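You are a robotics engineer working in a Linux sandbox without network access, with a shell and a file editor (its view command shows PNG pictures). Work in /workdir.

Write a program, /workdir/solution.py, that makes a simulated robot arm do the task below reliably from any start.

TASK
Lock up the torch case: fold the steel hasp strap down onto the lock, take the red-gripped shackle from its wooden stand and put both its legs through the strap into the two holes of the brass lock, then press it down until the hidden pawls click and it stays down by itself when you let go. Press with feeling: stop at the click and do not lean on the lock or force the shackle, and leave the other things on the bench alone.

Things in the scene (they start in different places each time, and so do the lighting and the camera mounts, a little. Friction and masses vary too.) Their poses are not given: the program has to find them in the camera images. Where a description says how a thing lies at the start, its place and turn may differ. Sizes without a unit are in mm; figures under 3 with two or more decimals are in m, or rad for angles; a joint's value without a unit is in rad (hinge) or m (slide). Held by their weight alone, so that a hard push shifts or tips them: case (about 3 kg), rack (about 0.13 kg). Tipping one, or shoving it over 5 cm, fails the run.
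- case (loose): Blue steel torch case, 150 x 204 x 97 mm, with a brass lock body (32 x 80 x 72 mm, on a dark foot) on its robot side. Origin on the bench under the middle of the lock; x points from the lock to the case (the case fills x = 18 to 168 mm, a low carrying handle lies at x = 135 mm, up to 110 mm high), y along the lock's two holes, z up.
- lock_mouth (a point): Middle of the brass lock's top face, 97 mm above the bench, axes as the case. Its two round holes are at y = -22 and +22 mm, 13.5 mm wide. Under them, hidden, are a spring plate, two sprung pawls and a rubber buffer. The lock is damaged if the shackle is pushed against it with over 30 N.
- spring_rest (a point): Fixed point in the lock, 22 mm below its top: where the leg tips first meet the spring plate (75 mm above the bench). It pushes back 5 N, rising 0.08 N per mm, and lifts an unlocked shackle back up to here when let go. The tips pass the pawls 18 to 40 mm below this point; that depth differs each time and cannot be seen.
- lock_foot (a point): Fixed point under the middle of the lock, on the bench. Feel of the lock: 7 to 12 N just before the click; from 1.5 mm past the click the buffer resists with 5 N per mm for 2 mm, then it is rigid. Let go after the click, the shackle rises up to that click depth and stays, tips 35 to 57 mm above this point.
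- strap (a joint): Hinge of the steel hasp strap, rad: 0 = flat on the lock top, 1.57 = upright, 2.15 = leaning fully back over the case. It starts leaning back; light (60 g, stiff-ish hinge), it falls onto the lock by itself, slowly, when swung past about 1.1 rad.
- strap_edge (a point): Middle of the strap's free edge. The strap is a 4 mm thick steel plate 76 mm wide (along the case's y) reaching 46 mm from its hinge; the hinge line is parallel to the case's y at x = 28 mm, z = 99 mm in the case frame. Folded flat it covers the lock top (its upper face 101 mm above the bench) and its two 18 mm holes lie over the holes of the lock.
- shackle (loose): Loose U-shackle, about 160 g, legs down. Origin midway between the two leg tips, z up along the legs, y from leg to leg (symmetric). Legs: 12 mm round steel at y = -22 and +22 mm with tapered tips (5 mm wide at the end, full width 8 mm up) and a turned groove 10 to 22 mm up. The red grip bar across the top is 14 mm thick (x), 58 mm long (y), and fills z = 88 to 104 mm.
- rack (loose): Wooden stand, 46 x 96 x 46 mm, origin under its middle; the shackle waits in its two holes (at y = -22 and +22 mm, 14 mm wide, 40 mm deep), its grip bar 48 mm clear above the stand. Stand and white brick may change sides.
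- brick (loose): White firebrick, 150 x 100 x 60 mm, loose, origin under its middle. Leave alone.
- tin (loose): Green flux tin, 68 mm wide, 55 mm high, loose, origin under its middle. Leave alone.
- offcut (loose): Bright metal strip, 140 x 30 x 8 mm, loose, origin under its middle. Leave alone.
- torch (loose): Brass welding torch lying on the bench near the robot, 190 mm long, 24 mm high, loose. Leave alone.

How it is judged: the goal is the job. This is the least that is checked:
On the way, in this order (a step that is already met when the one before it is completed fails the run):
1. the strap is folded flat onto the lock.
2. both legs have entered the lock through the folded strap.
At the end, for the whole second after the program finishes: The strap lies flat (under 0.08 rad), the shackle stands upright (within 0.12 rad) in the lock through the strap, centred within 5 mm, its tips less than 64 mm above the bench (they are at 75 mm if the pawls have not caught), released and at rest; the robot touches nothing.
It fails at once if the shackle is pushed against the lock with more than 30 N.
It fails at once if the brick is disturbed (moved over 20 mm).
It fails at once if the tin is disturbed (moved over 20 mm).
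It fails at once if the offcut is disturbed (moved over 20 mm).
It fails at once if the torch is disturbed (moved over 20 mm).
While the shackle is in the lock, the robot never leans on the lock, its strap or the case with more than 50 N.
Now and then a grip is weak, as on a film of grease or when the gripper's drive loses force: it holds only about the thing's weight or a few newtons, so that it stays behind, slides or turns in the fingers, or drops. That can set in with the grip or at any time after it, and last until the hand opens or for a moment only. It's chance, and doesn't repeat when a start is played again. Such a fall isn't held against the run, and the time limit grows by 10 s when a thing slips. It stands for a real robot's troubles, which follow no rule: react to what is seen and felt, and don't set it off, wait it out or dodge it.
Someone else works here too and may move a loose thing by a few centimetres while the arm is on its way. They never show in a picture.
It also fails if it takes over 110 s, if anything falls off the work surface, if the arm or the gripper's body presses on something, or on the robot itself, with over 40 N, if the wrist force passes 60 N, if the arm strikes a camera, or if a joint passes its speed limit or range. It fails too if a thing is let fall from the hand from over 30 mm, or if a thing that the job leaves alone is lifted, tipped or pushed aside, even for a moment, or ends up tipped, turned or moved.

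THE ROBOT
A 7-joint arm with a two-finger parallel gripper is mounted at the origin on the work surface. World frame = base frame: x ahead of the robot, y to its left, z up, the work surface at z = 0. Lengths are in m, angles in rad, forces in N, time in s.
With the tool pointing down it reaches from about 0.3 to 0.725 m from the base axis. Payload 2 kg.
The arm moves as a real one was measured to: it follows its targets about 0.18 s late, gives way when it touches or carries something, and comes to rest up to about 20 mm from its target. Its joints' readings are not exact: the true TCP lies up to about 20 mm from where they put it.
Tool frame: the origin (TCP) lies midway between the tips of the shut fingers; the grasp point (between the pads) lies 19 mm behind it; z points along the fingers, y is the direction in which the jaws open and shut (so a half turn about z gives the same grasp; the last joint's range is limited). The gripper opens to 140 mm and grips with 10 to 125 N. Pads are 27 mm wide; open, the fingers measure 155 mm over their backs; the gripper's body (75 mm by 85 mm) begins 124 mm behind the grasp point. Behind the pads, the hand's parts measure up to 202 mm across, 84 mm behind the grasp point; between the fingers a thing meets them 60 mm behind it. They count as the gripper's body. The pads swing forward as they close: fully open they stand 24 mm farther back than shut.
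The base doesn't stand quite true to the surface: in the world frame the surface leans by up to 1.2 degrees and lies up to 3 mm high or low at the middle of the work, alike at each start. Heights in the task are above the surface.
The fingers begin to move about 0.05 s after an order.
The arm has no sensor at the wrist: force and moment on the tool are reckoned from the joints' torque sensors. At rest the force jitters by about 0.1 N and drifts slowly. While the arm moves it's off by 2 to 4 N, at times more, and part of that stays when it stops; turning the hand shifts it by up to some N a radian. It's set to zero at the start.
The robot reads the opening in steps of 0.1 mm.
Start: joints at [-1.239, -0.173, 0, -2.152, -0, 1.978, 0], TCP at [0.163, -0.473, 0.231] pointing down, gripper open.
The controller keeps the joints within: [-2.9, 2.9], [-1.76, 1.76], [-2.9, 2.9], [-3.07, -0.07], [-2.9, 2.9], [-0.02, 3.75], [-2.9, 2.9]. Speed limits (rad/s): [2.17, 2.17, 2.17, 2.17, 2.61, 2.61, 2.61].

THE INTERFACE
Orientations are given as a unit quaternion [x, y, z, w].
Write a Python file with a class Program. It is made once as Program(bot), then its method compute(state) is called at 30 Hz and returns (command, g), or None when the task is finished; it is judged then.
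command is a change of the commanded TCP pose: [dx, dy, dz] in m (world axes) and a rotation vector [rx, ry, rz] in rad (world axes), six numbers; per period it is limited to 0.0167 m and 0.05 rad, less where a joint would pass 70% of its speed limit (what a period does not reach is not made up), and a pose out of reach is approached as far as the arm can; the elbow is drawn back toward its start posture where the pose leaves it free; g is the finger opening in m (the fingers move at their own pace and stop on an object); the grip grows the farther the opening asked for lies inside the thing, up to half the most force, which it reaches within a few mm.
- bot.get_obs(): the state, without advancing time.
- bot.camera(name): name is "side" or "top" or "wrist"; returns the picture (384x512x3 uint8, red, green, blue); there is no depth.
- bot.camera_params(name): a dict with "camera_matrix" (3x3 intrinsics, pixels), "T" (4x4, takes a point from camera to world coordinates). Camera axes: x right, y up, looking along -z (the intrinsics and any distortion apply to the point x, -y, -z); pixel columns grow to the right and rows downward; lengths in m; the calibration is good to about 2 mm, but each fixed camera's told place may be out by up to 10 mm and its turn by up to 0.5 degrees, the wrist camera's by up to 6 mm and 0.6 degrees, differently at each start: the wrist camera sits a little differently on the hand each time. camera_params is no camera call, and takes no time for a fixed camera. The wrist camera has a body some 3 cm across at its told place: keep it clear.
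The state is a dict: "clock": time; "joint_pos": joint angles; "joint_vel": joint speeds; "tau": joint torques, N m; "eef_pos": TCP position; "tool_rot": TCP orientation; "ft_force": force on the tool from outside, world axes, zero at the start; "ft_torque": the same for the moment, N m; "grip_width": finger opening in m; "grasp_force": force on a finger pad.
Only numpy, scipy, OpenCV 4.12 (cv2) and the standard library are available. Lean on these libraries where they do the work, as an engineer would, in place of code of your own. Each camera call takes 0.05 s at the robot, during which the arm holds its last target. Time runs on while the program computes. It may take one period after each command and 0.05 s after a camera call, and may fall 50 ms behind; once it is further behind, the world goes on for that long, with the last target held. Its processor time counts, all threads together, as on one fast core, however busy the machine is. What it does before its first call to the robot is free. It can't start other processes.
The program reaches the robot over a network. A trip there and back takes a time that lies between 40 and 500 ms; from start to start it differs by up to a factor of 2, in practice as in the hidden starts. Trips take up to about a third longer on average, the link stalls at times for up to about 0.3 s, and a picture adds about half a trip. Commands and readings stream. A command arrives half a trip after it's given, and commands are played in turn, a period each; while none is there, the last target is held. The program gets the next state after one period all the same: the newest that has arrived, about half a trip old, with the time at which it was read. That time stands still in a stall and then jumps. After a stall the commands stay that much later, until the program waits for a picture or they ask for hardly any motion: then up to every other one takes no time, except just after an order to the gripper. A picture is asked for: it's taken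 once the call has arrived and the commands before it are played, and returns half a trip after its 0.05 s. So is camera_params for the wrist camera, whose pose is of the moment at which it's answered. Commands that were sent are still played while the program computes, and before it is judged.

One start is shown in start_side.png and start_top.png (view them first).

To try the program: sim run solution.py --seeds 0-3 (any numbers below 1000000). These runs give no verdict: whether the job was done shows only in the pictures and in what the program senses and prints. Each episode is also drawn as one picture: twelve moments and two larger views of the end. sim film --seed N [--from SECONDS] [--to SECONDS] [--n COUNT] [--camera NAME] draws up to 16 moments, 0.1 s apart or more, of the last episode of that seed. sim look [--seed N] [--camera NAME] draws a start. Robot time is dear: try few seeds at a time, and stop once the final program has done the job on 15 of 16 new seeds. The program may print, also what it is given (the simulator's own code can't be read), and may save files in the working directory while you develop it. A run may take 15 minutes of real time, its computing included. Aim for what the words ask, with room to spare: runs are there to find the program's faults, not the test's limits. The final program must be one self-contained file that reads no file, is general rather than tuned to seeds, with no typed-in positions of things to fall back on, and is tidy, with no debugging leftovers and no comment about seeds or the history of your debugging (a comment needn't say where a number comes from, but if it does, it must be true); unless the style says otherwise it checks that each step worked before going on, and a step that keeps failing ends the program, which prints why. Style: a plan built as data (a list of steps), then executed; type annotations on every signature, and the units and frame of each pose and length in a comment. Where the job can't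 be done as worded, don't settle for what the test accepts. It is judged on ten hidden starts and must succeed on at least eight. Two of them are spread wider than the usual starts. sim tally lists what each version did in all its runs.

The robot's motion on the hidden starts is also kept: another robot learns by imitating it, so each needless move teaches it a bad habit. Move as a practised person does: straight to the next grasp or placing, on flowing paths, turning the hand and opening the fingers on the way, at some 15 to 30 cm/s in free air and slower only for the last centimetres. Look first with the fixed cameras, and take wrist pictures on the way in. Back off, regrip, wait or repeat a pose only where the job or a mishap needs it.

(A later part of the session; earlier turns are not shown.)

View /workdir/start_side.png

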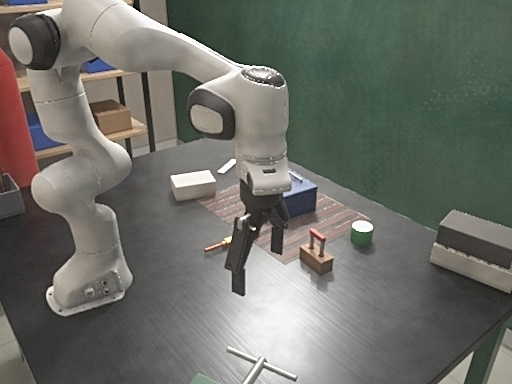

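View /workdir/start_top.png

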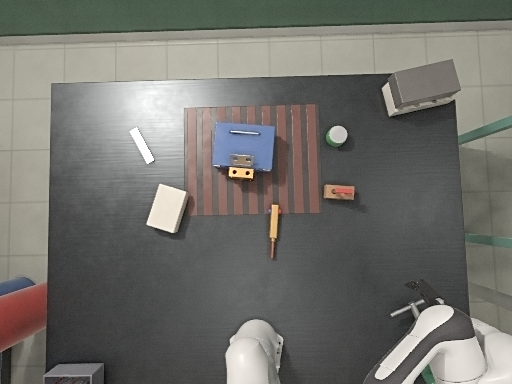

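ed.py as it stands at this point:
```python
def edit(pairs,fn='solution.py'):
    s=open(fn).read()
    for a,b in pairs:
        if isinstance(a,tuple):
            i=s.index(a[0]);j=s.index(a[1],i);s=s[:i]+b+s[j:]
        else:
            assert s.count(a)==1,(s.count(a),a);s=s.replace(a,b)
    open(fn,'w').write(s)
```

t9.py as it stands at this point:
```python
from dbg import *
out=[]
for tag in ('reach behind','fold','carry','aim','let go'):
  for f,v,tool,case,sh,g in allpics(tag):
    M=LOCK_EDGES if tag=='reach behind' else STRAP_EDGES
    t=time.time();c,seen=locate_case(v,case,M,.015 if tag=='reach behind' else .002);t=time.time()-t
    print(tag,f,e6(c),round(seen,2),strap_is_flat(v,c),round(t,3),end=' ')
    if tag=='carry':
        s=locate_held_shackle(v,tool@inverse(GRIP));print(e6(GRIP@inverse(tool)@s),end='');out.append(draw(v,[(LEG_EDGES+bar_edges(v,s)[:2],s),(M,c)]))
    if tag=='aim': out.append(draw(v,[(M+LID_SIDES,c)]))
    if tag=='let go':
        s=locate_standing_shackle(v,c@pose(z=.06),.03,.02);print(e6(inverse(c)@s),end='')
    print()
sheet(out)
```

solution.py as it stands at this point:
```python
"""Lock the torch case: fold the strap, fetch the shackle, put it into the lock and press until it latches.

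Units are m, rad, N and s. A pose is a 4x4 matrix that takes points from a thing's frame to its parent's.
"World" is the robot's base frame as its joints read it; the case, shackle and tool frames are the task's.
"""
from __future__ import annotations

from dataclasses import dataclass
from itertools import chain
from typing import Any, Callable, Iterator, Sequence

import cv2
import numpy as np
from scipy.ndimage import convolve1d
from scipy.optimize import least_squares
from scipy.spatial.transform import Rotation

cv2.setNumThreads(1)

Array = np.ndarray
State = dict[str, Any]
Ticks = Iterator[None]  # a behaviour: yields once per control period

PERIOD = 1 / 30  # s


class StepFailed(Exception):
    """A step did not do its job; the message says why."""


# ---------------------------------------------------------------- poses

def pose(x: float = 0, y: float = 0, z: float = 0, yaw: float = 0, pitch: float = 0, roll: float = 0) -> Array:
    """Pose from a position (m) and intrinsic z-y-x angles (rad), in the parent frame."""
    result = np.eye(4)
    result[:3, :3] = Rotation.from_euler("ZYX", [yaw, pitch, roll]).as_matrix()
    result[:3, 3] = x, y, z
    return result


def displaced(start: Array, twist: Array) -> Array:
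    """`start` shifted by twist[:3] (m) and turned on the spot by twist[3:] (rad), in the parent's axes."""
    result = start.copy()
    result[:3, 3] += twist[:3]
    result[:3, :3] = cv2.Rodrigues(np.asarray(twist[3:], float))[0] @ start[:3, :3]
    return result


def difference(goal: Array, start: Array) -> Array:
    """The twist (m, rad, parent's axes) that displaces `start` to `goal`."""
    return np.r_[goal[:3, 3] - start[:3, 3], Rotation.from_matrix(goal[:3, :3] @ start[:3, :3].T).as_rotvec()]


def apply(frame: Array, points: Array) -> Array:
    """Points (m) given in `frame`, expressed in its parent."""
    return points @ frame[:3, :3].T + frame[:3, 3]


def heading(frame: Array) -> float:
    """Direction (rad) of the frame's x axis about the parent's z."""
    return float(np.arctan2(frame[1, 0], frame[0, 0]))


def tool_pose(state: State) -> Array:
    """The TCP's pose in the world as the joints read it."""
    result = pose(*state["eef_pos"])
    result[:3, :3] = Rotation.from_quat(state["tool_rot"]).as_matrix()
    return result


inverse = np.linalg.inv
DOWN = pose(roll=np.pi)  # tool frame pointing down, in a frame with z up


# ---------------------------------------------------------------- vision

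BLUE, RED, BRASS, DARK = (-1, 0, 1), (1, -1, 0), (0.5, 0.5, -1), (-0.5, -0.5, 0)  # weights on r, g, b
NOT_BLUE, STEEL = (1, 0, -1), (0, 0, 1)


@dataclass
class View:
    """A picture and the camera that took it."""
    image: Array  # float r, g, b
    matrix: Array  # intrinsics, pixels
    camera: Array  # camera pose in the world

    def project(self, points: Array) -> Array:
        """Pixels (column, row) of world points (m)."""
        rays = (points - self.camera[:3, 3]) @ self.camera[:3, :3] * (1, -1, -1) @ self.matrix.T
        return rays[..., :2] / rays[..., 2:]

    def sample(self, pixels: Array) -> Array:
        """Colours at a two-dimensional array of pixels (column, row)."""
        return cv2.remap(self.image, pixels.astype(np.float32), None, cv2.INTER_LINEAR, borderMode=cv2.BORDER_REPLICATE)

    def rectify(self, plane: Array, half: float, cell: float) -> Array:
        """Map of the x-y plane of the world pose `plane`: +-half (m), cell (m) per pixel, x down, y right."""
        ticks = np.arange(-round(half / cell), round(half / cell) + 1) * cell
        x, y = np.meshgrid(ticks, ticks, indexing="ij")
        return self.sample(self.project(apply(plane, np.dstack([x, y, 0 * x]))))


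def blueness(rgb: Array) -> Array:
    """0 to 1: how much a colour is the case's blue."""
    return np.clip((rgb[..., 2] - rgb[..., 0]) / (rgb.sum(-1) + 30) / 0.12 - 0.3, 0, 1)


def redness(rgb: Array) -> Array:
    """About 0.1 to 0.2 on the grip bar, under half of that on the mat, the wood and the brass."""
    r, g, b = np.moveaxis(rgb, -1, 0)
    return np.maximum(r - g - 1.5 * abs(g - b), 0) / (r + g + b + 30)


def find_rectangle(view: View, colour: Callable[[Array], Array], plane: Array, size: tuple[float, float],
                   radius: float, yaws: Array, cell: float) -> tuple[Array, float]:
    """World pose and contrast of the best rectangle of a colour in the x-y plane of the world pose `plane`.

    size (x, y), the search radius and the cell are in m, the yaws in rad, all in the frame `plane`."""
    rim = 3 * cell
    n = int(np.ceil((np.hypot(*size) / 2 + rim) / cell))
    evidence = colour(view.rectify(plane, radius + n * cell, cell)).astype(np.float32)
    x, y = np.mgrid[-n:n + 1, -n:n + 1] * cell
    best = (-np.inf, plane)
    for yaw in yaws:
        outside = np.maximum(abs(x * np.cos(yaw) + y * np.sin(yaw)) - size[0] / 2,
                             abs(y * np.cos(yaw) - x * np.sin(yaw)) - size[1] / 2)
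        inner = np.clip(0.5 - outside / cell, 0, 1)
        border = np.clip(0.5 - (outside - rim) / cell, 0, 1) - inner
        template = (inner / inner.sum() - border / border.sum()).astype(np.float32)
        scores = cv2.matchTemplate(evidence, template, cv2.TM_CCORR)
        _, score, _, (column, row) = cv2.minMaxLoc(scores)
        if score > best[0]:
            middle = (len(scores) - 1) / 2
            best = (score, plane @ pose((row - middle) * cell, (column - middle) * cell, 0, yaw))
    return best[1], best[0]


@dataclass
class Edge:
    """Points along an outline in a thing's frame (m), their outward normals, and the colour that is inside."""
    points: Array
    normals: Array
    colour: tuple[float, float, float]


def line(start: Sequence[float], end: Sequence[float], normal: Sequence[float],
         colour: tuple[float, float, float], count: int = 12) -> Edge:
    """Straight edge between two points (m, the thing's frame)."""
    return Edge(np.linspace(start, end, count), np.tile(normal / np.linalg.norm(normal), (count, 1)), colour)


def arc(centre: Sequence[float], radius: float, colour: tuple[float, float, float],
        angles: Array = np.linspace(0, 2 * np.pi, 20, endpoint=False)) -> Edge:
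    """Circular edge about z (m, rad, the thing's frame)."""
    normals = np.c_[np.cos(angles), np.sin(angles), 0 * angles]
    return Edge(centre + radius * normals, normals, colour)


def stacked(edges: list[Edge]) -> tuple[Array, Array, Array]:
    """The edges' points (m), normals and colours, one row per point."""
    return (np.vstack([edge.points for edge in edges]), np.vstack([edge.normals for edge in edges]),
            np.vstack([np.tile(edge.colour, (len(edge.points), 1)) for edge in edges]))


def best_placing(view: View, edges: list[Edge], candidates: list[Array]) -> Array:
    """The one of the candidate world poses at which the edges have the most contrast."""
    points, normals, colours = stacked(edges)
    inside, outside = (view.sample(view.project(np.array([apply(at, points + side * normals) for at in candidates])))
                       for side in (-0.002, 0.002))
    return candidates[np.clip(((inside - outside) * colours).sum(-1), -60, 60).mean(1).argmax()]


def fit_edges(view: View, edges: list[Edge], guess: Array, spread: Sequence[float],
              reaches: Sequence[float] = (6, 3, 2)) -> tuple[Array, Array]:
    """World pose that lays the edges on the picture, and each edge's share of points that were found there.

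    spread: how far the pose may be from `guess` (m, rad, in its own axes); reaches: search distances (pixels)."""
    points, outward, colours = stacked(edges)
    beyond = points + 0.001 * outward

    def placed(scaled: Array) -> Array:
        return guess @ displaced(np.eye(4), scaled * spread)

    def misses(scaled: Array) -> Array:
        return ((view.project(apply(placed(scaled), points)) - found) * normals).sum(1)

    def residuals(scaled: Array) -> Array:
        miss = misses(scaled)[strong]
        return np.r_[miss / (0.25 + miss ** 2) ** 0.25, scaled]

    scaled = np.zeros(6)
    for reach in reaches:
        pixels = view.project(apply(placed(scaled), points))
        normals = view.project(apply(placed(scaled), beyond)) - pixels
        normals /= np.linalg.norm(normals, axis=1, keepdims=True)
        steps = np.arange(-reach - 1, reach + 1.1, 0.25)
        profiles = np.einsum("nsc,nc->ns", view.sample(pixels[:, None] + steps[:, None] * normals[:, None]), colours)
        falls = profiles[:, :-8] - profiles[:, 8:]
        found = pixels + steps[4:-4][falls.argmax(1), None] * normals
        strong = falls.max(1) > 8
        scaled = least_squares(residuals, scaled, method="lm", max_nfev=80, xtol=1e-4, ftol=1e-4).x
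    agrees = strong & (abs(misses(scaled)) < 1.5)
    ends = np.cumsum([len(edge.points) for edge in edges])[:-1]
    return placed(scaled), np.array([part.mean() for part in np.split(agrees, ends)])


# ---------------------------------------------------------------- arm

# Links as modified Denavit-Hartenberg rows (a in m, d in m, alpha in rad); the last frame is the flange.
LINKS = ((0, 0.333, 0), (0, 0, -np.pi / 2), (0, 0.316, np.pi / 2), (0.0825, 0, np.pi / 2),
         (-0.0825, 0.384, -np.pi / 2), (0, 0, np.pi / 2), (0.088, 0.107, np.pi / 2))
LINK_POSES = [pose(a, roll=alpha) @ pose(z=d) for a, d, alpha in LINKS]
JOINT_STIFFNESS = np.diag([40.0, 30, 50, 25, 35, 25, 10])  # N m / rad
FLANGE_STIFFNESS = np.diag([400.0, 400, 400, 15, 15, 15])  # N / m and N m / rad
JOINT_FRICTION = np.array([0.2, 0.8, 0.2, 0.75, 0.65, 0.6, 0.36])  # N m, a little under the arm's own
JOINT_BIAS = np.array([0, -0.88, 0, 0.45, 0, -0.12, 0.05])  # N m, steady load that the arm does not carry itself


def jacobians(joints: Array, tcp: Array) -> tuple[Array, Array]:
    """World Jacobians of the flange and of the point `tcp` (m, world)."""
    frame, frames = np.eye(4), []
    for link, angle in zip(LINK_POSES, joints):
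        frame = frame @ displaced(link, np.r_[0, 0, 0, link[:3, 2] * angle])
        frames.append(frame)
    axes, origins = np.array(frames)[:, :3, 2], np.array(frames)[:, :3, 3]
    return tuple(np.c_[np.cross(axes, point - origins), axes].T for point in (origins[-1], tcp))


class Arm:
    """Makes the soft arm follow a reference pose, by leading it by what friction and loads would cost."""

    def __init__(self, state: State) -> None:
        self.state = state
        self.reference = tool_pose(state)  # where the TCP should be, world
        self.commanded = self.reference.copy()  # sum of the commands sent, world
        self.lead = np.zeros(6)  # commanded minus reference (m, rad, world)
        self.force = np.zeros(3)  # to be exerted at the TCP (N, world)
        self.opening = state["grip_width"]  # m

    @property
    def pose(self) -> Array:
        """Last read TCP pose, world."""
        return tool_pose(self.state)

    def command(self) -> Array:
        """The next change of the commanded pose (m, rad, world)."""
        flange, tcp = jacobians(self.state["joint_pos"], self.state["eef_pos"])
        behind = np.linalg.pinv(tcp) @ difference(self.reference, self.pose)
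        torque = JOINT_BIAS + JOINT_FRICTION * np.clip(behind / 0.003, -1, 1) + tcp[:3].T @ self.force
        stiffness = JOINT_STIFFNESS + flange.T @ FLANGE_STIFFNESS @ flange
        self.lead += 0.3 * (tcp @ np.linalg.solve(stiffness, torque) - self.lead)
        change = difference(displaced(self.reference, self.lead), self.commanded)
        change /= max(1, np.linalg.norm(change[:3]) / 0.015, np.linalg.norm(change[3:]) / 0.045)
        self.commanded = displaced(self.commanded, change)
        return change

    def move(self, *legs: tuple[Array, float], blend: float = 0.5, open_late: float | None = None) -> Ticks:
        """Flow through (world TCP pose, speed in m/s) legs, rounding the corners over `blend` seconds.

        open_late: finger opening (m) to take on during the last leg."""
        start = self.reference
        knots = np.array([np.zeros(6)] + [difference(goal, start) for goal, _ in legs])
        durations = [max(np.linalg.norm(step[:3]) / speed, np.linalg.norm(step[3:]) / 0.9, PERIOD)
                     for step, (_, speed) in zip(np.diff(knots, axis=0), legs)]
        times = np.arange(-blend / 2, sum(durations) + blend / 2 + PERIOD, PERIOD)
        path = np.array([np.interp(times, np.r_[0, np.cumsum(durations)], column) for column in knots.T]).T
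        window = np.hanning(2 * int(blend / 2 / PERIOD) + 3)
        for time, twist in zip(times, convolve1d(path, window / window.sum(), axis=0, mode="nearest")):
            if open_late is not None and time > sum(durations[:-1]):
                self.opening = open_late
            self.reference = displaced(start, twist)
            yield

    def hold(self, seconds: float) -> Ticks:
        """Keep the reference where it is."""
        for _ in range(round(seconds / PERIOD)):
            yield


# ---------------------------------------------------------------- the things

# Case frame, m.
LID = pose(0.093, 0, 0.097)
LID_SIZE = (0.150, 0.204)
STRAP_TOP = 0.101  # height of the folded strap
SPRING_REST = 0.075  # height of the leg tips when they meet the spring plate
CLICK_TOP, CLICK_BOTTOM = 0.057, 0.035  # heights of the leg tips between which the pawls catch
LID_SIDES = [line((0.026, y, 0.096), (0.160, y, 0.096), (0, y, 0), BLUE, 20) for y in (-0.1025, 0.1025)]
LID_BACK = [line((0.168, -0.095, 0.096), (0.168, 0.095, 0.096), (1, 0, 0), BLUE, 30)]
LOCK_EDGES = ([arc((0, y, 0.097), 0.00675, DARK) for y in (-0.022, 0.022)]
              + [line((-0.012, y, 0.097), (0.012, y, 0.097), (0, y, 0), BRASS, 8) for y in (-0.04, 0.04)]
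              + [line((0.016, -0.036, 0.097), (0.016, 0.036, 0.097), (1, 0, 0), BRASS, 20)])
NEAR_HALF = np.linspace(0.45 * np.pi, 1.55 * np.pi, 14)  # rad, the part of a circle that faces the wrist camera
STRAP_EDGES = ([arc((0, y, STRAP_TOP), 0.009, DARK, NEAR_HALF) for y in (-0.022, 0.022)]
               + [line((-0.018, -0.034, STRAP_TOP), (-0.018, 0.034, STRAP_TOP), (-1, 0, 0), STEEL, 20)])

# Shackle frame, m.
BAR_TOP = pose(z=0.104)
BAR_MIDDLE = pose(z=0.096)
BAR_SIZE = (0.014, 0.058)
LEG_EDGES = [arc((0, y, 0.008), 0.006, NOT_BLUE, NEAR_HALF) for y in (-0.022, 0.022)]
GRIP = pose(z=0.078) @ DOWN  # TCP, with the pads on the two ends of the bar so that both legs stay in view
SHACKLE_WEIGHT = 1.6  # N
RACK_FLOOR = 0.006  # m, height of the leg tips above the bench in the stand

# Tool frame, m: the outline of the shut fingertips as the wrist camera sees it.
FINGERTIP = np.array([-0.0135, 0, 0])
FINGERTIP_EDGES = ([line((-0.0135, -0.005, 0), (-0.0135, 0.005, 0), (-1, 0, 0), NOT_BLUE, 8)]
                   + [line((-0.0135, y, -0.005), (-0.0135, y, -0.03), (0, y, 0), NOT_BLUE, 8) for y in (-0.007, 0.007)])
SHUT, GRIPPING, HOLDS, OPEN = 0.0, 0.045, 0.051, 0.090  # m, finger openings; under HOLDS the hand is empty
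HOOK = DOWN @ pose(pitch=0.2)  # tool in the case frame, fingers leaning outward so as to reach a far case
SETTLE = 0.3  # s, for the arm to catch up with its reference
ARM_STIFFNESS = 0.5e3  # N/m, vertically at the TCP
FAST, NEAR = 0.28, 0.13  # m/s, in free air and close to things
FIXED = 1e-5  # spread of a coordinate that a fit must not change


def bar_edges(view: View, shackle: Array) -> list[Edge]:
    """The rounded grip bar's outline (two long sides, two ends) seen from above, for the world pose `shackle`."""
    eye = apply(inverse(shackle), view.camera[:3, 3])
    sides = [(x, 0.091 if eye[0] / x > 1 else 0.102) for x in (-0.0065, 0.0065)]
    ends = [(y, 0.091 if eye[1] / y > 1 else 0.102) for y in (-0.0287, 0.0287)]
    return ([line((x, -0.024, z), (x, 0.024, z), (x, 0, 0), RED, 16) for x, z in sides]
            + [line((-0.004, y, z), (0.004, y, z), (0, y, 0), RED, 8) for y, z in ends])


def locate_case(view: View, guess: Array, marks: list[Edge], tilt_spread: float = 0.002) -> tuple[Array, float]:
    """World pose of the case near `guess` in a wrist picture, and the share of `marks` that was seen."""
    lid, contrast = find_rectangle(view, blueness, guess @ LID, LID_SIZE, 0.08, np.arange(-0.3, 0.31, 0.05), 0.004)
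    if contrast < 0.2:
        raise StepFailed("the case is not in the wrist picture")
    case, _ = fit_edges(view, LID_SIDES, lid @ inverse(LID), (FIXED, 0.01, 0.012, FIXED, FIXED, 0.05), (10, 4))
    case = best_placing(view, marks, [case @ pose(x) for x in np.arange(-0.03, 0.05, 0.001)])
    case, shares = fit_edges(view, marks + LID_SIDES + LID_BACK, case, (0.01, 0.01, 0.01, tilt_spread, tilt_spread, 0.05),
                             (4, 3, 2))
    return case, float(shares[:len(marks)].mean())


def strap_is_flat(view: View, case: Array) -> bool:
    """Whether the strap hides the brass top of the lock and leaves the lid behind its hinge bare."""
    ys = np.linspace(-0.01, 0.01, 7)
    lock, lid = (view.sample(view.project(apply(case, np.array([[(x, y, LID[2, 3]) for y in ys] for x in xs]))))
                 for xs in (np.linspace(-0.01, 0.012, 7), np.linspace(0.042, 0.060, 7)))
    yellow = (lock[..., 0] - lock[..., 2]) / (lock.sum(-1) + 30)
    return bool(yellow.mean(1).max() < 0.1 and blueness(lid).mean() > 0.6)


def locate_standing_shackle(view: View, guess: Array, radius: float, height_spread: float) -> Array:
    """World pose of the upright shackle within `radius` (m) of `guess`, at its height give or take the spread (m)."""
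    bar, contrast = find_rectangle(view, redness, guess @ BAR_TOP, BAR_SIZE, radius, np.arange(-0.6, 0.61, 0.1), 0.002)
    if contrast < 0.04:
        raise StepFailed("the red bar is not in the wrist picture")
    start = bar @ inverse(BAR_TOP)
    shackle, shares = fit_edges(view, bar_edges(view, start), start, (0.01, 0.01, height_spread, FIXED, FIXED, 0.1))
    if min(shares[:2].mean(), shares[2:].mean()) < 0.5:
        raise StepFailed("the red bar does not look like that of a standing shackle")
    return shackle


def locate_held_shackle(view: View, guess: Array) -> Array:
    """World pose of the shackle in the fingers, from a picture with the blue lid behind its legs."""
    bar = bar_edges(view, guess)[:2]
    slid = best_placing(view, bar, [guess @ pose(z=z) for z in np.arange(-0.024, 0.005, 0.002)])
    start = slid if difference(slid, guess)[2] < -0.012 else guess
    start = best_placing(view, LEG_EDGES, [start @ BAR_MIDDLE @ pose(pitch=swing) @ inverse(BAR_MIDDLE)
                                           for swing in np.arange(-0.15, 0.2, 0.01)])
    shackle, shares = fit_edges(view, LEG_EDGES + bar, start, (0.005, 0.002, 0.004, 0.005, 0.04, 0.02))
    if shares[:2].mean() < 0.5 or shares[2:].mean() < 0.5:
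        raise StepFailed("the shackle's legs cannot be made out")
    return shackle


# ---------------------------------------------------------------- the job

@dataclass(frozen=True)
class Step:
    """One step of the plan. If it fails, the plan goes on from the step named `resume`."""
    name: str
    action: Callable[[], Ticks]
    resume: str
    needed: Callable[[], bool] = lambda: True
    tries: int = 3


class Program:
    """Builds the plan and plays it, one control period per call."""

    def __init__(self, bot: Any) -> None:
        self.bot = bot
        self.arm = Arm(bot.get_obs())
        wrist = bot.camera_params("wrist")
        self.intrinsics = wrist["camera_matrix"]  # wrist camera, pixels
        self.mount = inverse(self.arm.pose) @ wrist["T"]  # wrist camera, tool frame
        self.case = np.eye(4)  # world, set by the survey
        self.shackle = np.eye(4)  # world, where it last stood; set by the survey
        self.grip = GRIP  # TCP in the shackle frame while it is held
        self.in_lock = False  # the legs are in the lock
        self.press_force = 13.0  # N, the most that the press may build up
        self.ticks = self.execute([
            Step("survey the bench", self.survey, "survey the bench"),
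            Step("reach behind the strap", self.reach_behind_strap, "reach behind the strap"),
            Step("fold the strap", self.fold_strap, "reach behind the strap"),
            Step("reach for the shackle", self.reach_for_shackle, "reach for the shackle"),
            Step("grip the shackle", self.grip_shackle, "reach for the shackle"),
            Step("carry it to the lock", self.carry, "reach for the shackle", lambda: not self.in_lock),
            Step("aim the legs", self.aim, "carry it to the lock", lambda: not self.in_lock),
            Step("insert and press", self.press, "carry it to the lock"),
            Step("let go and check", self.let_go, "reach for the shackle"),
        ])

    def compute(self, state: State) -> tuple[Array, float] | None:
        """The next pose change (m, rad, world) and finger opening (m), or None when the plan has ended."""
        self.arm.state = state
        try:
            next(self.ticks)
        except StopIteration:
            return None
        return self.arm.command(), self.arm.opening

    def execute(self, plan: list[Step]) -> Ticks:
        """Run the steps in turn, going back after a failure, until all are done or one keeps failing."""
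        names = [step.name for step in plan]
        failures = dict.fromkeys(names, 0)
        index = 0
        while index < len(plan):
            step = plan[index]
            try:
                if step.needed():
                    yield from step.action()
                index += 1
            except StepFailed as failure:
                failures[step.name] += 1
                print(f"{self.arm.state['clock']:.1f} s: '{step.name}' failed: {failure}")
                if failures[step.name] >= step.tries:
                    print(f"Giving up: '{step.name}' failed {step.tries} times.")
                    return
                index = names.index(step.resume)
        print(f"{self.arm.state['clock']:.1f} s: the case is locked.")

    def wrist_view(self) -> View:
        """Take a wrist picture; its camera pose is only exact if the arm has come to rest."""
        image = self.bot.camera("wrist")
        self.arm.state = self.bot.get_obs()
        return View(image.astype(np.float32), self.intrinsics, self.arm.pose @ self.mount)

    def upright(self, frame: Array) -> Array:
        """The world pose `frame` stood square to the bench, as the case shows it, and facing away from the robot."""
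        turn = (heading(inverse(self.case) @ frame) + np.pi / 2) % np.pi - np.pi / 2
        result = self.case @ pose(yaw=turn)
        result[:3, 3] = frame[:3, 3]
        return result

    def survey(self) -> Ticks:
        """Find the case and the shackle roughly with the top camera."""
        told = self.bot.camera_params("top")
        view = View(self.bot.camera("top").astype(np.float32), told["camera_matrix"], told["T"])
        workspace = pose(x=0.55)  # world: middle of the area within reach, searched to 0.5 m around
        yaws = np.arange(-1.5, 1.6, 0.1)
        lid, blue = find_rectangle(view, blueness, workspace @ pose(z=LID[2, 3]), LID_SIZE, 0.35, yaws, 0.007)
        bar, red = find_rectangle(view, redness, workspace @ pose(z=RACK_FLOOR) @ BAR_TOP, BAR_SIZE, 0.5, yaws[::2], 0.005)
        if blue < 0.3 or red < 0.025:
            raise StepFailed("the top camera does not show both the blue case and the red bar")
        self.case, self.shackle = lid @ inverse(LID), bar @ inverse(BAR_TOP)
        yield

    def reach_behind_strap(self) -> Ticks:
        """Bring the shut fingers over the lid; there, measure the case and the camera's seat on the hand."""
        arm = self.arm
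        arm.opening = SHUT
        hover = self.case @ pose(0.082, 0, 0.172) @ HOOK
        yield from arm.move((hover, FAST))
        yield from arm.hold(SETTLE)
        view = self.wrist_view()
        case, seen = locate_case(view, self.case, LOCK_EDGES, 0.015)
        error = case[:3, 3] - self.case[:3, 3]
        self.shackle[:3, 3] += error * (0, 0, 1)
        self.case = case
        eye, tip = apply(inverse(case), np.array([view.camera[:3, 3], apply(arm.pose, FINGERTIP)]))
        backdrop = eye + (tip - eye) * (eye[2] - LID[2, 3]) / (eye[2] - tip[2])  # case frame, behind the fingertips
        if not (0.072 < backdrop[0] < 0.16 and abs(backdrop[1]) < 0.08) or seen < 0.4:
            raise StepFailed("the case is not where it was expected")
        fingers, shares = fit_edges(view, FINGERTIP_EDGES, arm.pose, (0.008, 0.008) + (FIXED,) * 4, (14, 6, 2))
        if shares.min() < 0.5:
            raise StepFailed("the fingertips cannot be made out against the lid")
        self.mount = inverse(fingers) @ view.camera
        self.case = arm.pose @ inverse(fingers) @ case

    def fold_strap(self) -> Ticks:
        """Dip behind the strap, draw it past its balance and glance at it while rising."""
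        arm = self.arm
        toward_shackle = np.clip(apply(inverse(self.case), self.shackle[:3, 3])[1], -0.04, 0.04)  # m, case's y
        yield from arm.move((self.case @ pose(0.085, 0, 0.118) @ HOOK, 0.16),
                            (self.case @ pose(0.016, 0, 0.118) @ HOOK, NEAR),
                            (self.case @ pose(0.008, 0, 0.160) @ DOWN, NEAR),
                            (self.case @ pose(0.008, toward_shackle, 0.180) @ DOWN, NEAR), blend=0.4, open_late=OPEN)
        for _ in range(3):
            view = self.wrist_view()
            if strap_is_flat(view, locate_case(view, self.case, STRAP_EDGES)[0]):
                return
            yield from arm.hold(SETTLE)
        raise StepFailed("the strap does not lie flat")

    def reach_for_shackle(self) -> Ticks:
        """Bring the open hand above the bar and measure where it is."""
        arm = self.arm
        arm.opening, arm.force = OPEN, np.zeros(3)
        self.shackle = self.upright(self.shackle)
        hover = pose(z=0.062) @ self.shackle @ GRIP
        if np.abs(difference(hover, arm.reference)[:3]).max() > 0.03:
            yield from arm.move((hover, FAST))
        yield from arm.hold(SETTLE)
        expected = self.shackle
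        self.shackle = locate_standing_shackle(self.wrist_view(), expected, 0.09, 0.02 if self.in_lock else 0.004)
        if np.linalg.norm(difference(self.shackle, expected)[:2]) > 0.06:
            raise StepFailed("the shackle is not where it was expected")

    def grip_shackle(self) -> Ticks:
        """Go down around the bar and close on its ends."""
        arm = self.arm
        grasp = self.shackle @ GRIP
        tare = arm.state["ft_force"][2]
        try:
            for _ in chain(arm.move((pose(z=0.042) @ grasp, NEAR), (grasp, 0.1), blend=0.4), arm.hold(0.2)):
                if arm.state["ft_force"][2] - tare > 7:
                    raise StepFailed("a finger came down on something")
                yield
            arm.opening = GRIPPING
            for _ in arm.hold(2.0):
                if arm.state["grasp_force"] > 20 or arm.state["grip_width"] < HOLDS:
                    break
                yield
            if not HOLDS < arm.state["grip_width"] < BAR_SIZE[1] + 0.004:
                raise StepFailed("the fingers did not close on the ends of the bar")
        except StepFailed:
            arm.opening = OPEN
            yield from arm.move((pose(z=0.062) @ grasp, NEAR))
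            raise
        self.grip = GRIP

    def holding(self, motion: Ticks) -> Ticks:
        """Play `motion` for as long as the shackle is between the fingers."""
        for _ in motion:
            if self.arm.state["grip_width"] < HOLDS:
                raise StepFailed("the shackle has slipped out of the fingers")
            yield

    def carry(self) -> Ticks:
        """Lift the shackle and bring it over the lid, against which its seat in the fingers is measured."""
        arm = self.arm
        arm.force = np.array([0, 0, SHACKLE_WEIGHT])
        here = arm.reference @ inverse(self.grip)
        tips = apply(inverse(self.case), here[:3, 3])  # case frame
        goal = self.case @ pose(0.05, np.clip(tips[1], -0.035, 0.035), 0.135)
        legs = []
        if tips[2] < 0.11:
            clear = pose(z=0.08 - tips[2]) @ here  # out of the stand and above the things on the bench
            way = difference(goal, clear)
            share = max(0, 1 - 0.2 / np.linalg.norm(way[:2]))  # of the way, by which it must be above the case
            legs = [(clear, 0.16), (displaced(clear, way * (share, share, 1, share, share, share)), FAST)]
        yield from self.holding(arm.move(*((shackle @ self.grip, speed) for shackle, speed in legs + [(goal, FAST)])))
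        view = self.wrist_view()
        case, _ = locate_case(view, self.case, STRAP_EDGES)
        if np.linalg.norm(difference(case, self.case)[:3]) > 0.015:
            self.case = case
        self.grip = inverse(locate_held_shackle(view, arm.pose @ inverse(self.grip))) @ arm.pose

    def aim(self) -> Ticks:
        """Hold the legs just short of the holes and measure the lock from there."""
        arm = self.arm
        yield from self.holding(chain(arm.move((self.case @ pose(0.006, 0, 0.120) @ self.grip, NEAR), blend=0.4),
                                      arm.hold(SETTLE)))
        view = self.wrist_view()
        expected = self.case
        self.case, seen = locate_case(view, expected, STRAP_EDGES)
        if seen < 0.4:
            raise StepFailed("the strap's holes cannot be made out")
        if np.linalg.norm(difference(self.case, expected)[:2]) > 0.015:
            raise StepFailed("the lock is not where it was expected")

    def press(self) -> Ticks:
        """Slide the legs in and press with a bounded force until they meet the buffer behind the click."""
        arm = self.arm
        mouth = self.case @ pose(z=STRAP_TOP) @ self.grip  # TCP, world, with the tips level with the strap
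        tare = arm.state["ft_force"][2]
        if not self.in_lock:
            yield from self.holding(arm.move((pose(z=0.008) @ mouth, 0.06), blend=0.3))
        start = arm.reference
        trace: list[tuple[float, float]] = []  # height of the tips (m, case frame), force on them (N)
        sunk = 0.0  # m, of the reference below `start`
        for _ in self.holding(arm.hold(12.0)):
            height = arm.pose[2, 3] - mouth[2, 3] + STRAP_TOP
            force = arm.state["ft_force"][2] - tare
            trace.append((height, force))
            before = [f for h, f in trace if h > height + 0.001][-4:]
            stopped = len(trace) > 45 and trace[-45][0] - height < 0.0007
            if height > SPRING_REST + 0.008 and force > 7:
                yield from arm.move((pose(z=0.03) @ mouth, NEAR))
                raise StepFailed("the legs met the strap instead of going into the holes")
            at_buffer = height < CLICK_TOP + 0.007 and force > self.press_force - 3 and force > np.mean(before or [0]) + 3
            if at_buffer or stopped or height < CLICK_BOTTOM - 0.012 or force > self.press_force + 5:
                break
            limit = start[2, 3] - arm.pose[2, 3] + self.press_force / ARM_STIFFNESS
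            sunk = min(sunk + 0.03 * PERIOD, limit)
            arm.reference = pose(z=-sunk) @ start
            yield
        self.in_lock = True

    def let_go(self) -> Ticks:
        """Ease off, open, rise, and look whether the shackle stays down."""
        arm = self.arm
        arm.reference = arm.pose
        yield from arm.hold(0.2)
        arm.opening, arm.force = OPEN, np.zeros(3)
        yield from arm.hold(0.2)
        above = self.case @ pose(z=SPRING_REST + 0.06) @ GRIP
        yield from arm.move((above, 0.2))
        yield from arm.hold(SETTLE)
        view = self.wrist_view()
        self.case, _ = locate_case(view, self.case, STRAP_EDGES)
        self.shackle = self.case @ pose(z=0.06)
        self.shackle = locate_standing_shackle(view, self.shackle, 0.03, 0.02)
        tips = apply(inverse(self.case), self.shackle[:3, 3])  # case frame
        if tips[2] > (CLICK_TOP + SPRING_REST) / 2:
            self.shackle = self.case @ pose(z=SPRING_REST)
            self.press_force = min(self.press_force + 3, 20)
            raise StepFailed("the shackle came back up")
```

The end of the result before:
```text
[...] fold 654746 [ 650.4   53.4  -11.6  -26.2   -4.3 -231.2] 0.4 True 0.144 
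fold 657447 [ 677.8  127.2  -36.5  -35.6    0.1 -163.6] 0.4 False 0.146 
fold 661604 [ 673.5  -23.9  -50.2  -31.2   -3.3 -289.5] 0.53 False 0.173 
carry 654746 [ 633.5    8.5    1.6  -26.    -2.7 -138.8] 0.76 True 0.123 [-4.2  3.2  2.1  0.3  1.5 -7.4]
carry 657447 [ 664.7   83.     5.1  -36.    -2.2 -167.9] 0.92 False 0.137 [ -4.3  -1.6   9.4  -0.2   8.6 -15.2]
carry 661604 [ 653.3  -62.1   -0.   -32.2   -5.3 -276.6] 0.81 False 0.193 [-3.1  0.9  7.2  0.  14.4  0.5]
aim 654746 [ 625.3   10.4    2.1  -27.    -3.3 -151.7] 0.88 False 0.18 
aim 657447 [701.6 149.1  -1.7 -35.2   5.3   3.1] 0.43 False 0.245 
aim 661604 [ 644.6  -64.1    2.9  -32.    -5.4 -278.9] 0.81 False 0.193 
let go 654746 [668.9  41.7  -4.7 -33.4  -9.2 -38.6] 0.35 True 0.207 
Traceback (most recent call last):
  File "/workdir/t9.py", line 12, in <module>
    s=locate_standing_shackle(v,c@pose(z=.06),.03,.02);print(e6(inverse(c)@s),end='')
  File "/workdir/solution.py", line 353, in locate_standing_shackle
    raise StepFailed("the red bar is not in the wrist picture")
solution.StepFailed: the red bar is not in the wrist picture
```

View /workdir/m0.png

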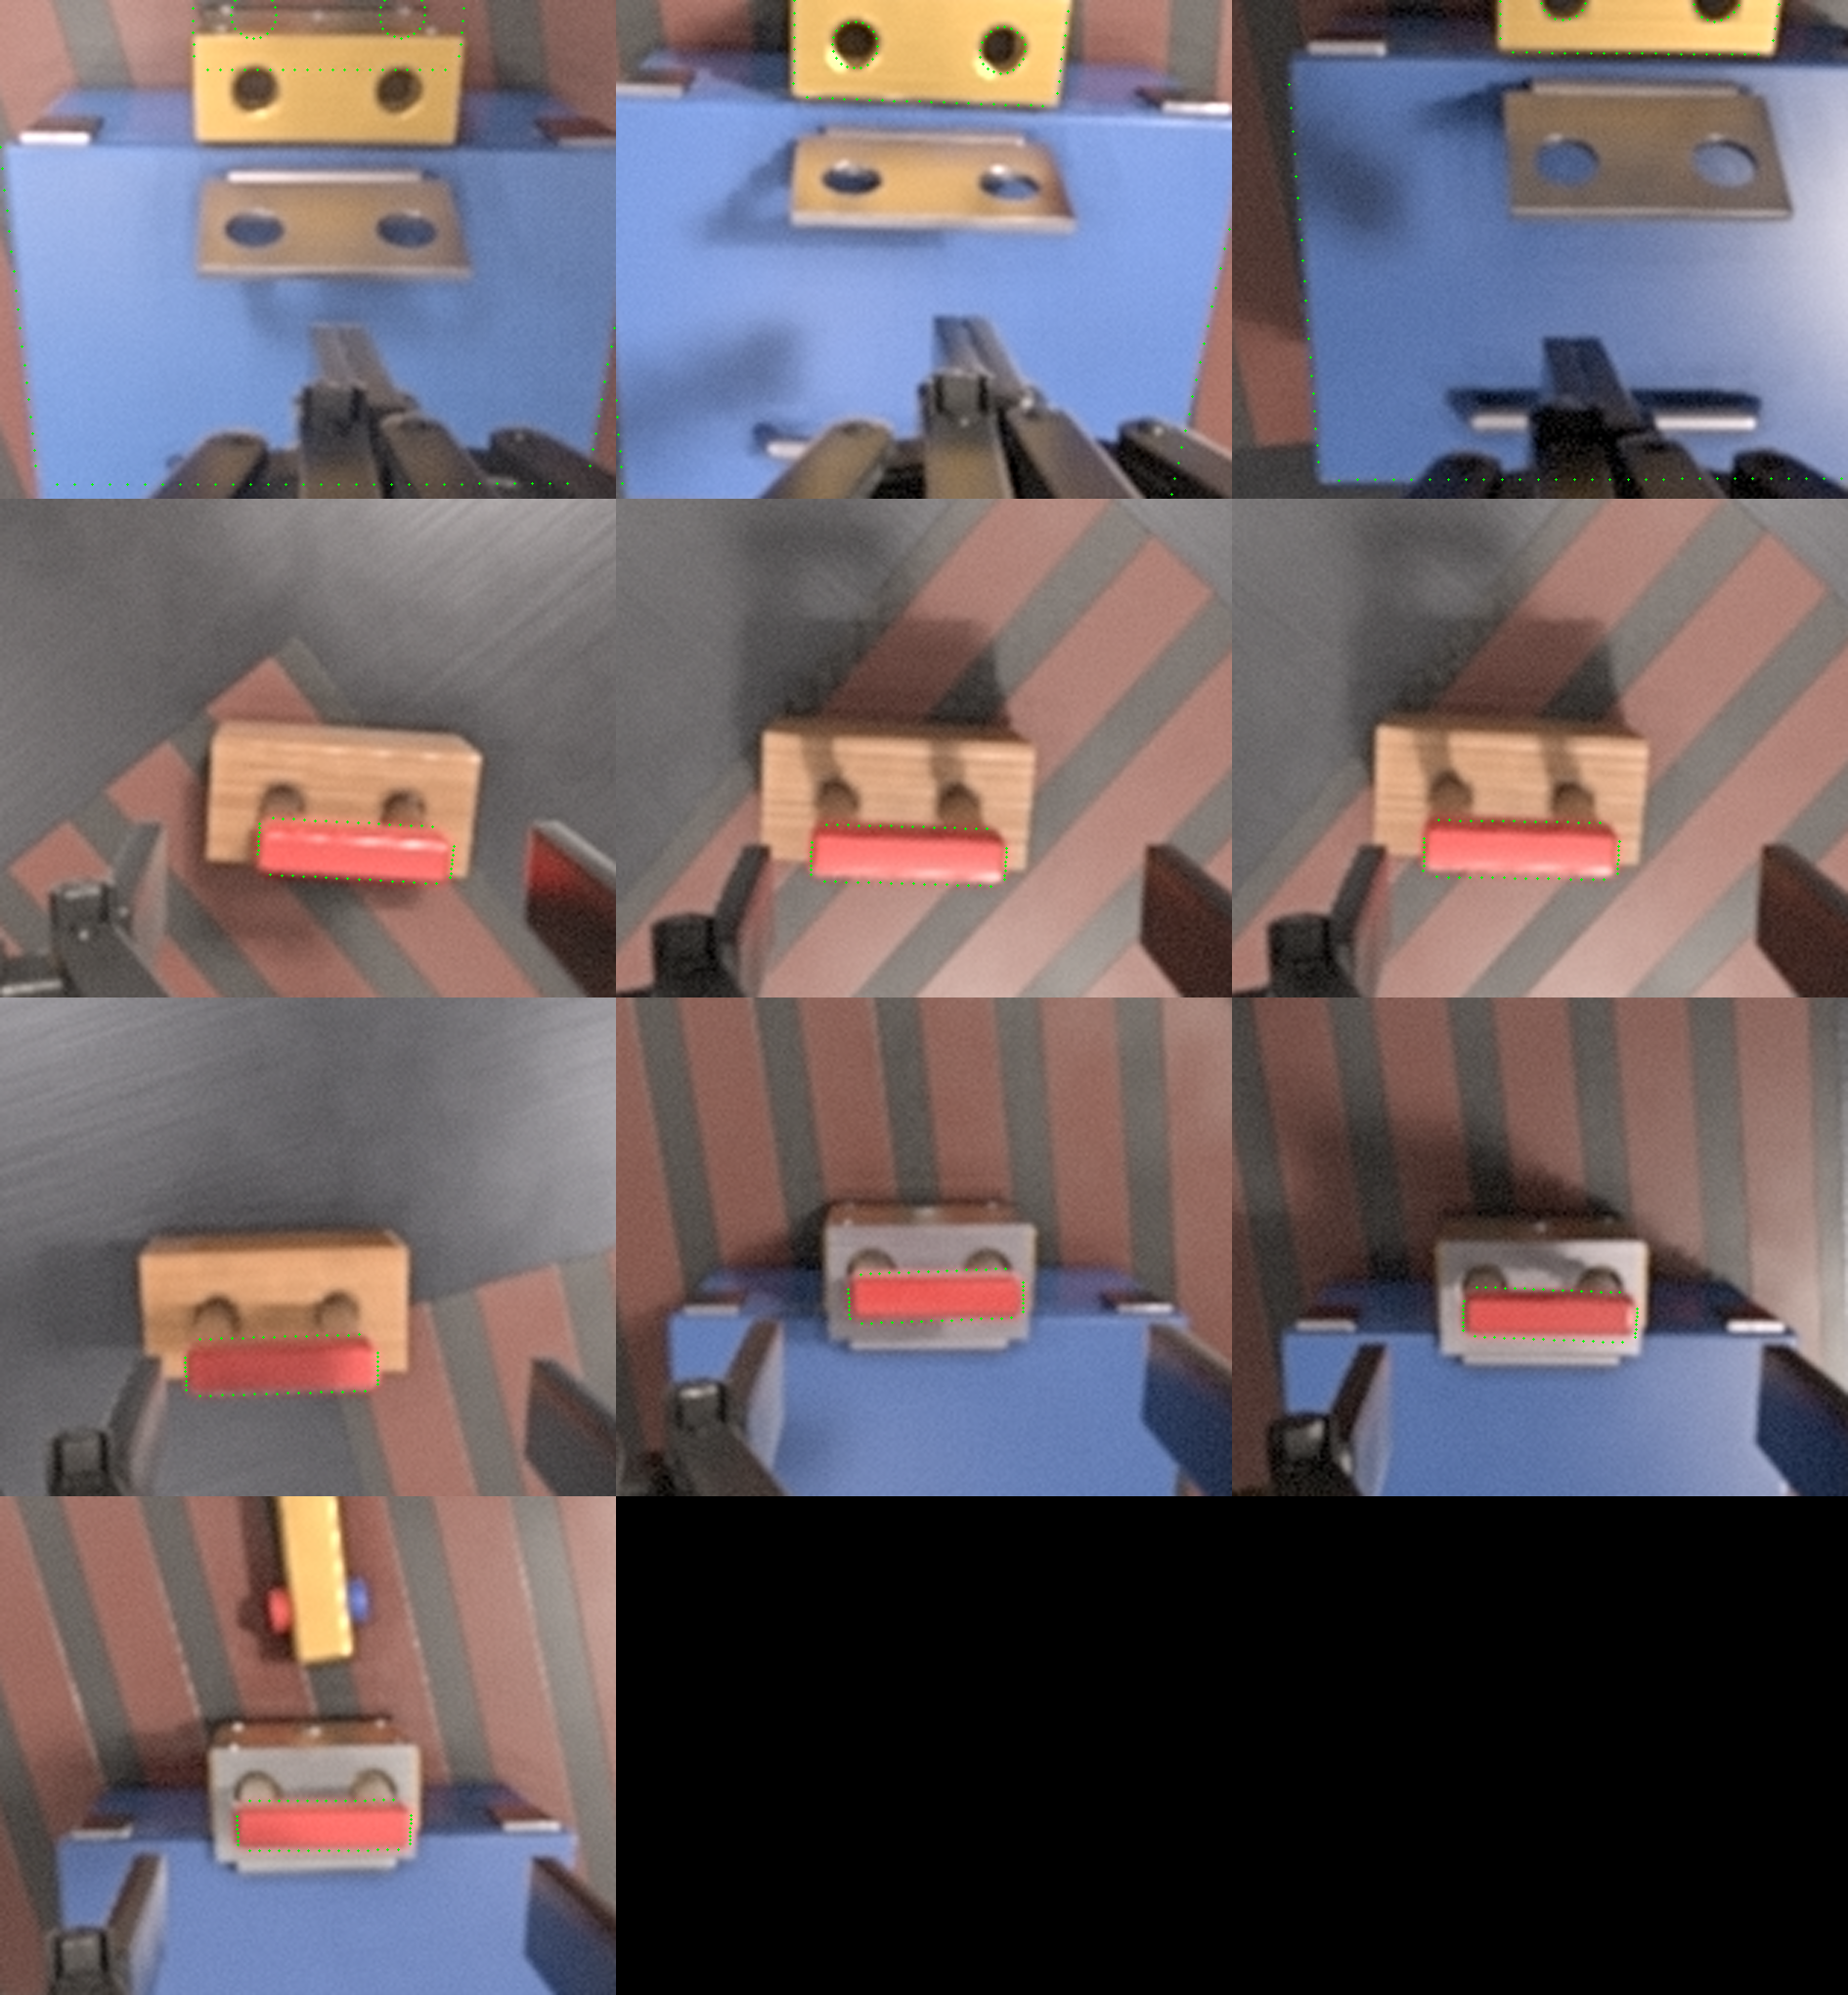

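```bash
cd /workdir; python3 - <<'E'
from ed import edit
edit([
(('def fit_edges(','def fit_edges('),'''def search_edges(view: View, edges: list[Edge], guess: Array, radius: float, yaws: Array) -> Array:
    """World pose, shifted (m) and turned (rad) in the x-y plane of `guess`, at which level edges have the most contrast."""
    cell = 0.002  # m
    points, normals, colours = stacked(edges)
    middle = (points.min(0) + points.max(0)) / 2
    pairs = [np.rint((points - middle + side * normals)[:, :2] / cell).astype(int) for side in (-0.0025, 0.0025)]
    margin, span = np.abs(pairs).max(), 2 * round(radius / cell) + 1
    best = (-np.inf, guess)
    for yaw in yaws:
        plane = guess @ pose(*middle, yaw)
        rgb = view.rectify(plane, radius + margin * cell, cell)
        maps = {colour: rgb @ np.float32(colour) for colour in {edge.colour for edge in edges}}
        scores = np.zeros((span, span), np.float32)
        for colour, (a, b), (c, d) in zip(map(tuple, colours), pairs[0] + margin, pairs[1] + margin):
            scores += (maps[colour][a:a + span, b:b + span] - maps[colour][c:c + span, d:d + span]).clip(-40, 40)
        _, score, _, (column, row) = cv2.minMaxLoc(scores)
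        if score > best[0]:
            best = (score, plane @ pose((row - span // 2) * cell, (column - span // 2) * cell) @ pose(*-middle))
    return best[1]


'''),
(('    lid, contrast = find_rectangle(view, blueness, guess','    return case, float'),'''    edges = marks + LID_EDGES
    start = search_edges(view, edges, guess, 0.07, np.arange(-0.24, 0.25, 0.04))
    case, shares = fit_edges(view, edges, start, (0.01, 0.01, 0.012, tilt_spread, tilt_spread, 0.05), (6, 3, 2))
'''),
(('LID_SIDES = ','LOCK_EDGES = '),'''LID_EDGES = ([line((0.024, y, 0.096), (0.160, y, 0.096), (0, y, 0), BLUE, 16) for y in (-0.1025, 0.1025)]
             + [line((0.168, -0.095, 0.096), (0.168, 0.095, 0.096), (1, 0, 0), BLUE, 20)])
'''),
('''(-1, 0, 0), STEEL, 20)])''','''(-1, 0, 0), STEEL, 16)]
               + [line((-0.014, y, STRAP_TOP), (0.010, y, STRAP_TOP), (0, y, 0), STEEL, 8) for y in (-0.038, 0.038)])'''),
('0.091 if eye[0] / x > 1 else 0.102) for x in (-0.0065, 0.0065)','0.090 if eye[0] / x > 1 else 0.102) for x in (-0.0067, 0.0067)'),
('0.091 if eye[1]','0.090 if eye[1]'),
('(0.005, 0.002, 0.004, 0.005, 0.04, 0.02)','(0.005, 0.002, 0.0025, 0.005, 0.04, 0.02)'),
])
E
sed -i 's/LID_SIDES/LID_EDGES/' t9.py; python3 t9.py
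```

View /workdir/m0.png

```text
reach behind 618990 [ 555.5   -9.    -0.   -19.8   -0.2 -256.9] 1.0 False 0.219 
reach behind 618990 [ 555.9  -10.5    0.2  -28.5   -6.9 -255.4] 1.0 False 0.134 
reach behind 618990 [ 556.2  -10.8   -0.4  -28.1   -6.8 -256.5] 1.0 False 0.109 
reach behind 654746 [ 623.2   13.3    0.6  -28.1   -4.1 -145.8] 0.98 False 0.157 
reach behind 657447 [ 659.2   82.2    5.4  -23.7   10.  -127.2] 1.0 False 0.168 
reach behind 661604 [ 651.3  -62.6    4.7  -32.4   -7.2 -263.5] 0.8 False 0.163 
fold 654746 [ 627.9    9.9    7.7  -25.8   -1.5 -124.8] 0.56 False 0.166 
fold 657447 [ 674.    85.4   17.3  -35.3    0.5 -136.4] 0.42 True 0.186 
fold 661604 [ 647.2  -63.4   12.8  -30.3   -3.8 -248.2] 0.49 False 0.182 
carry 654746 [ 633.4    8.5    1.7  -26.3   -2.1 -138.8] 0.6 True 0.159 [-2.6  3.6 -6.3  0.3 13.2 -7.5]
carry 657447 [ 664.7   82.8    5.2  -35.7   -1.5 -165.8] 0.77 False 0.177 [ -3.4  -1.4   4.8  -0.1  18.5 -16.2]
carry 661604 [ 653.2  -62.1    0.2  -31.9   -4.4 -275.4] 0.86 False 0.168 [-1.9  1.3  2.1  0.1 25.2  1.2]
aim 654746 [ 625.1   10.4    2.7  -26.8   -2.4 -151.1] 0.86 False 0.163 
aim 657447 [ 656.5   83.9    9.1  -35.7   -0.2 -141.3] 0.67 False 0.194 
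aim 661604 [ 644.2  -64.1    3.6  -31.6   -4.2 -278. ] 0.62 False 0.183 
let go 654746 [ 625.6    9.2    3.8  -32.2  -12.2 -152.9] 0.88 False 0.179 [ 1.7  0.1 37.7  0.  -0.  11.1]
let go 657447 [ 658.7   82.1    7.1  -41.3  -17.7 -144.4] 0.74 False 0.1 [ 2.5 -0.1 34.8  0.  -0.   3.1]
let go 661604 [ 642.8  -64.2    7.5  -41.1   -7.  -272.4] 0.7 False 0.086 [  1.4  -0.3  47.9   0.   -0.  -21.8]
```

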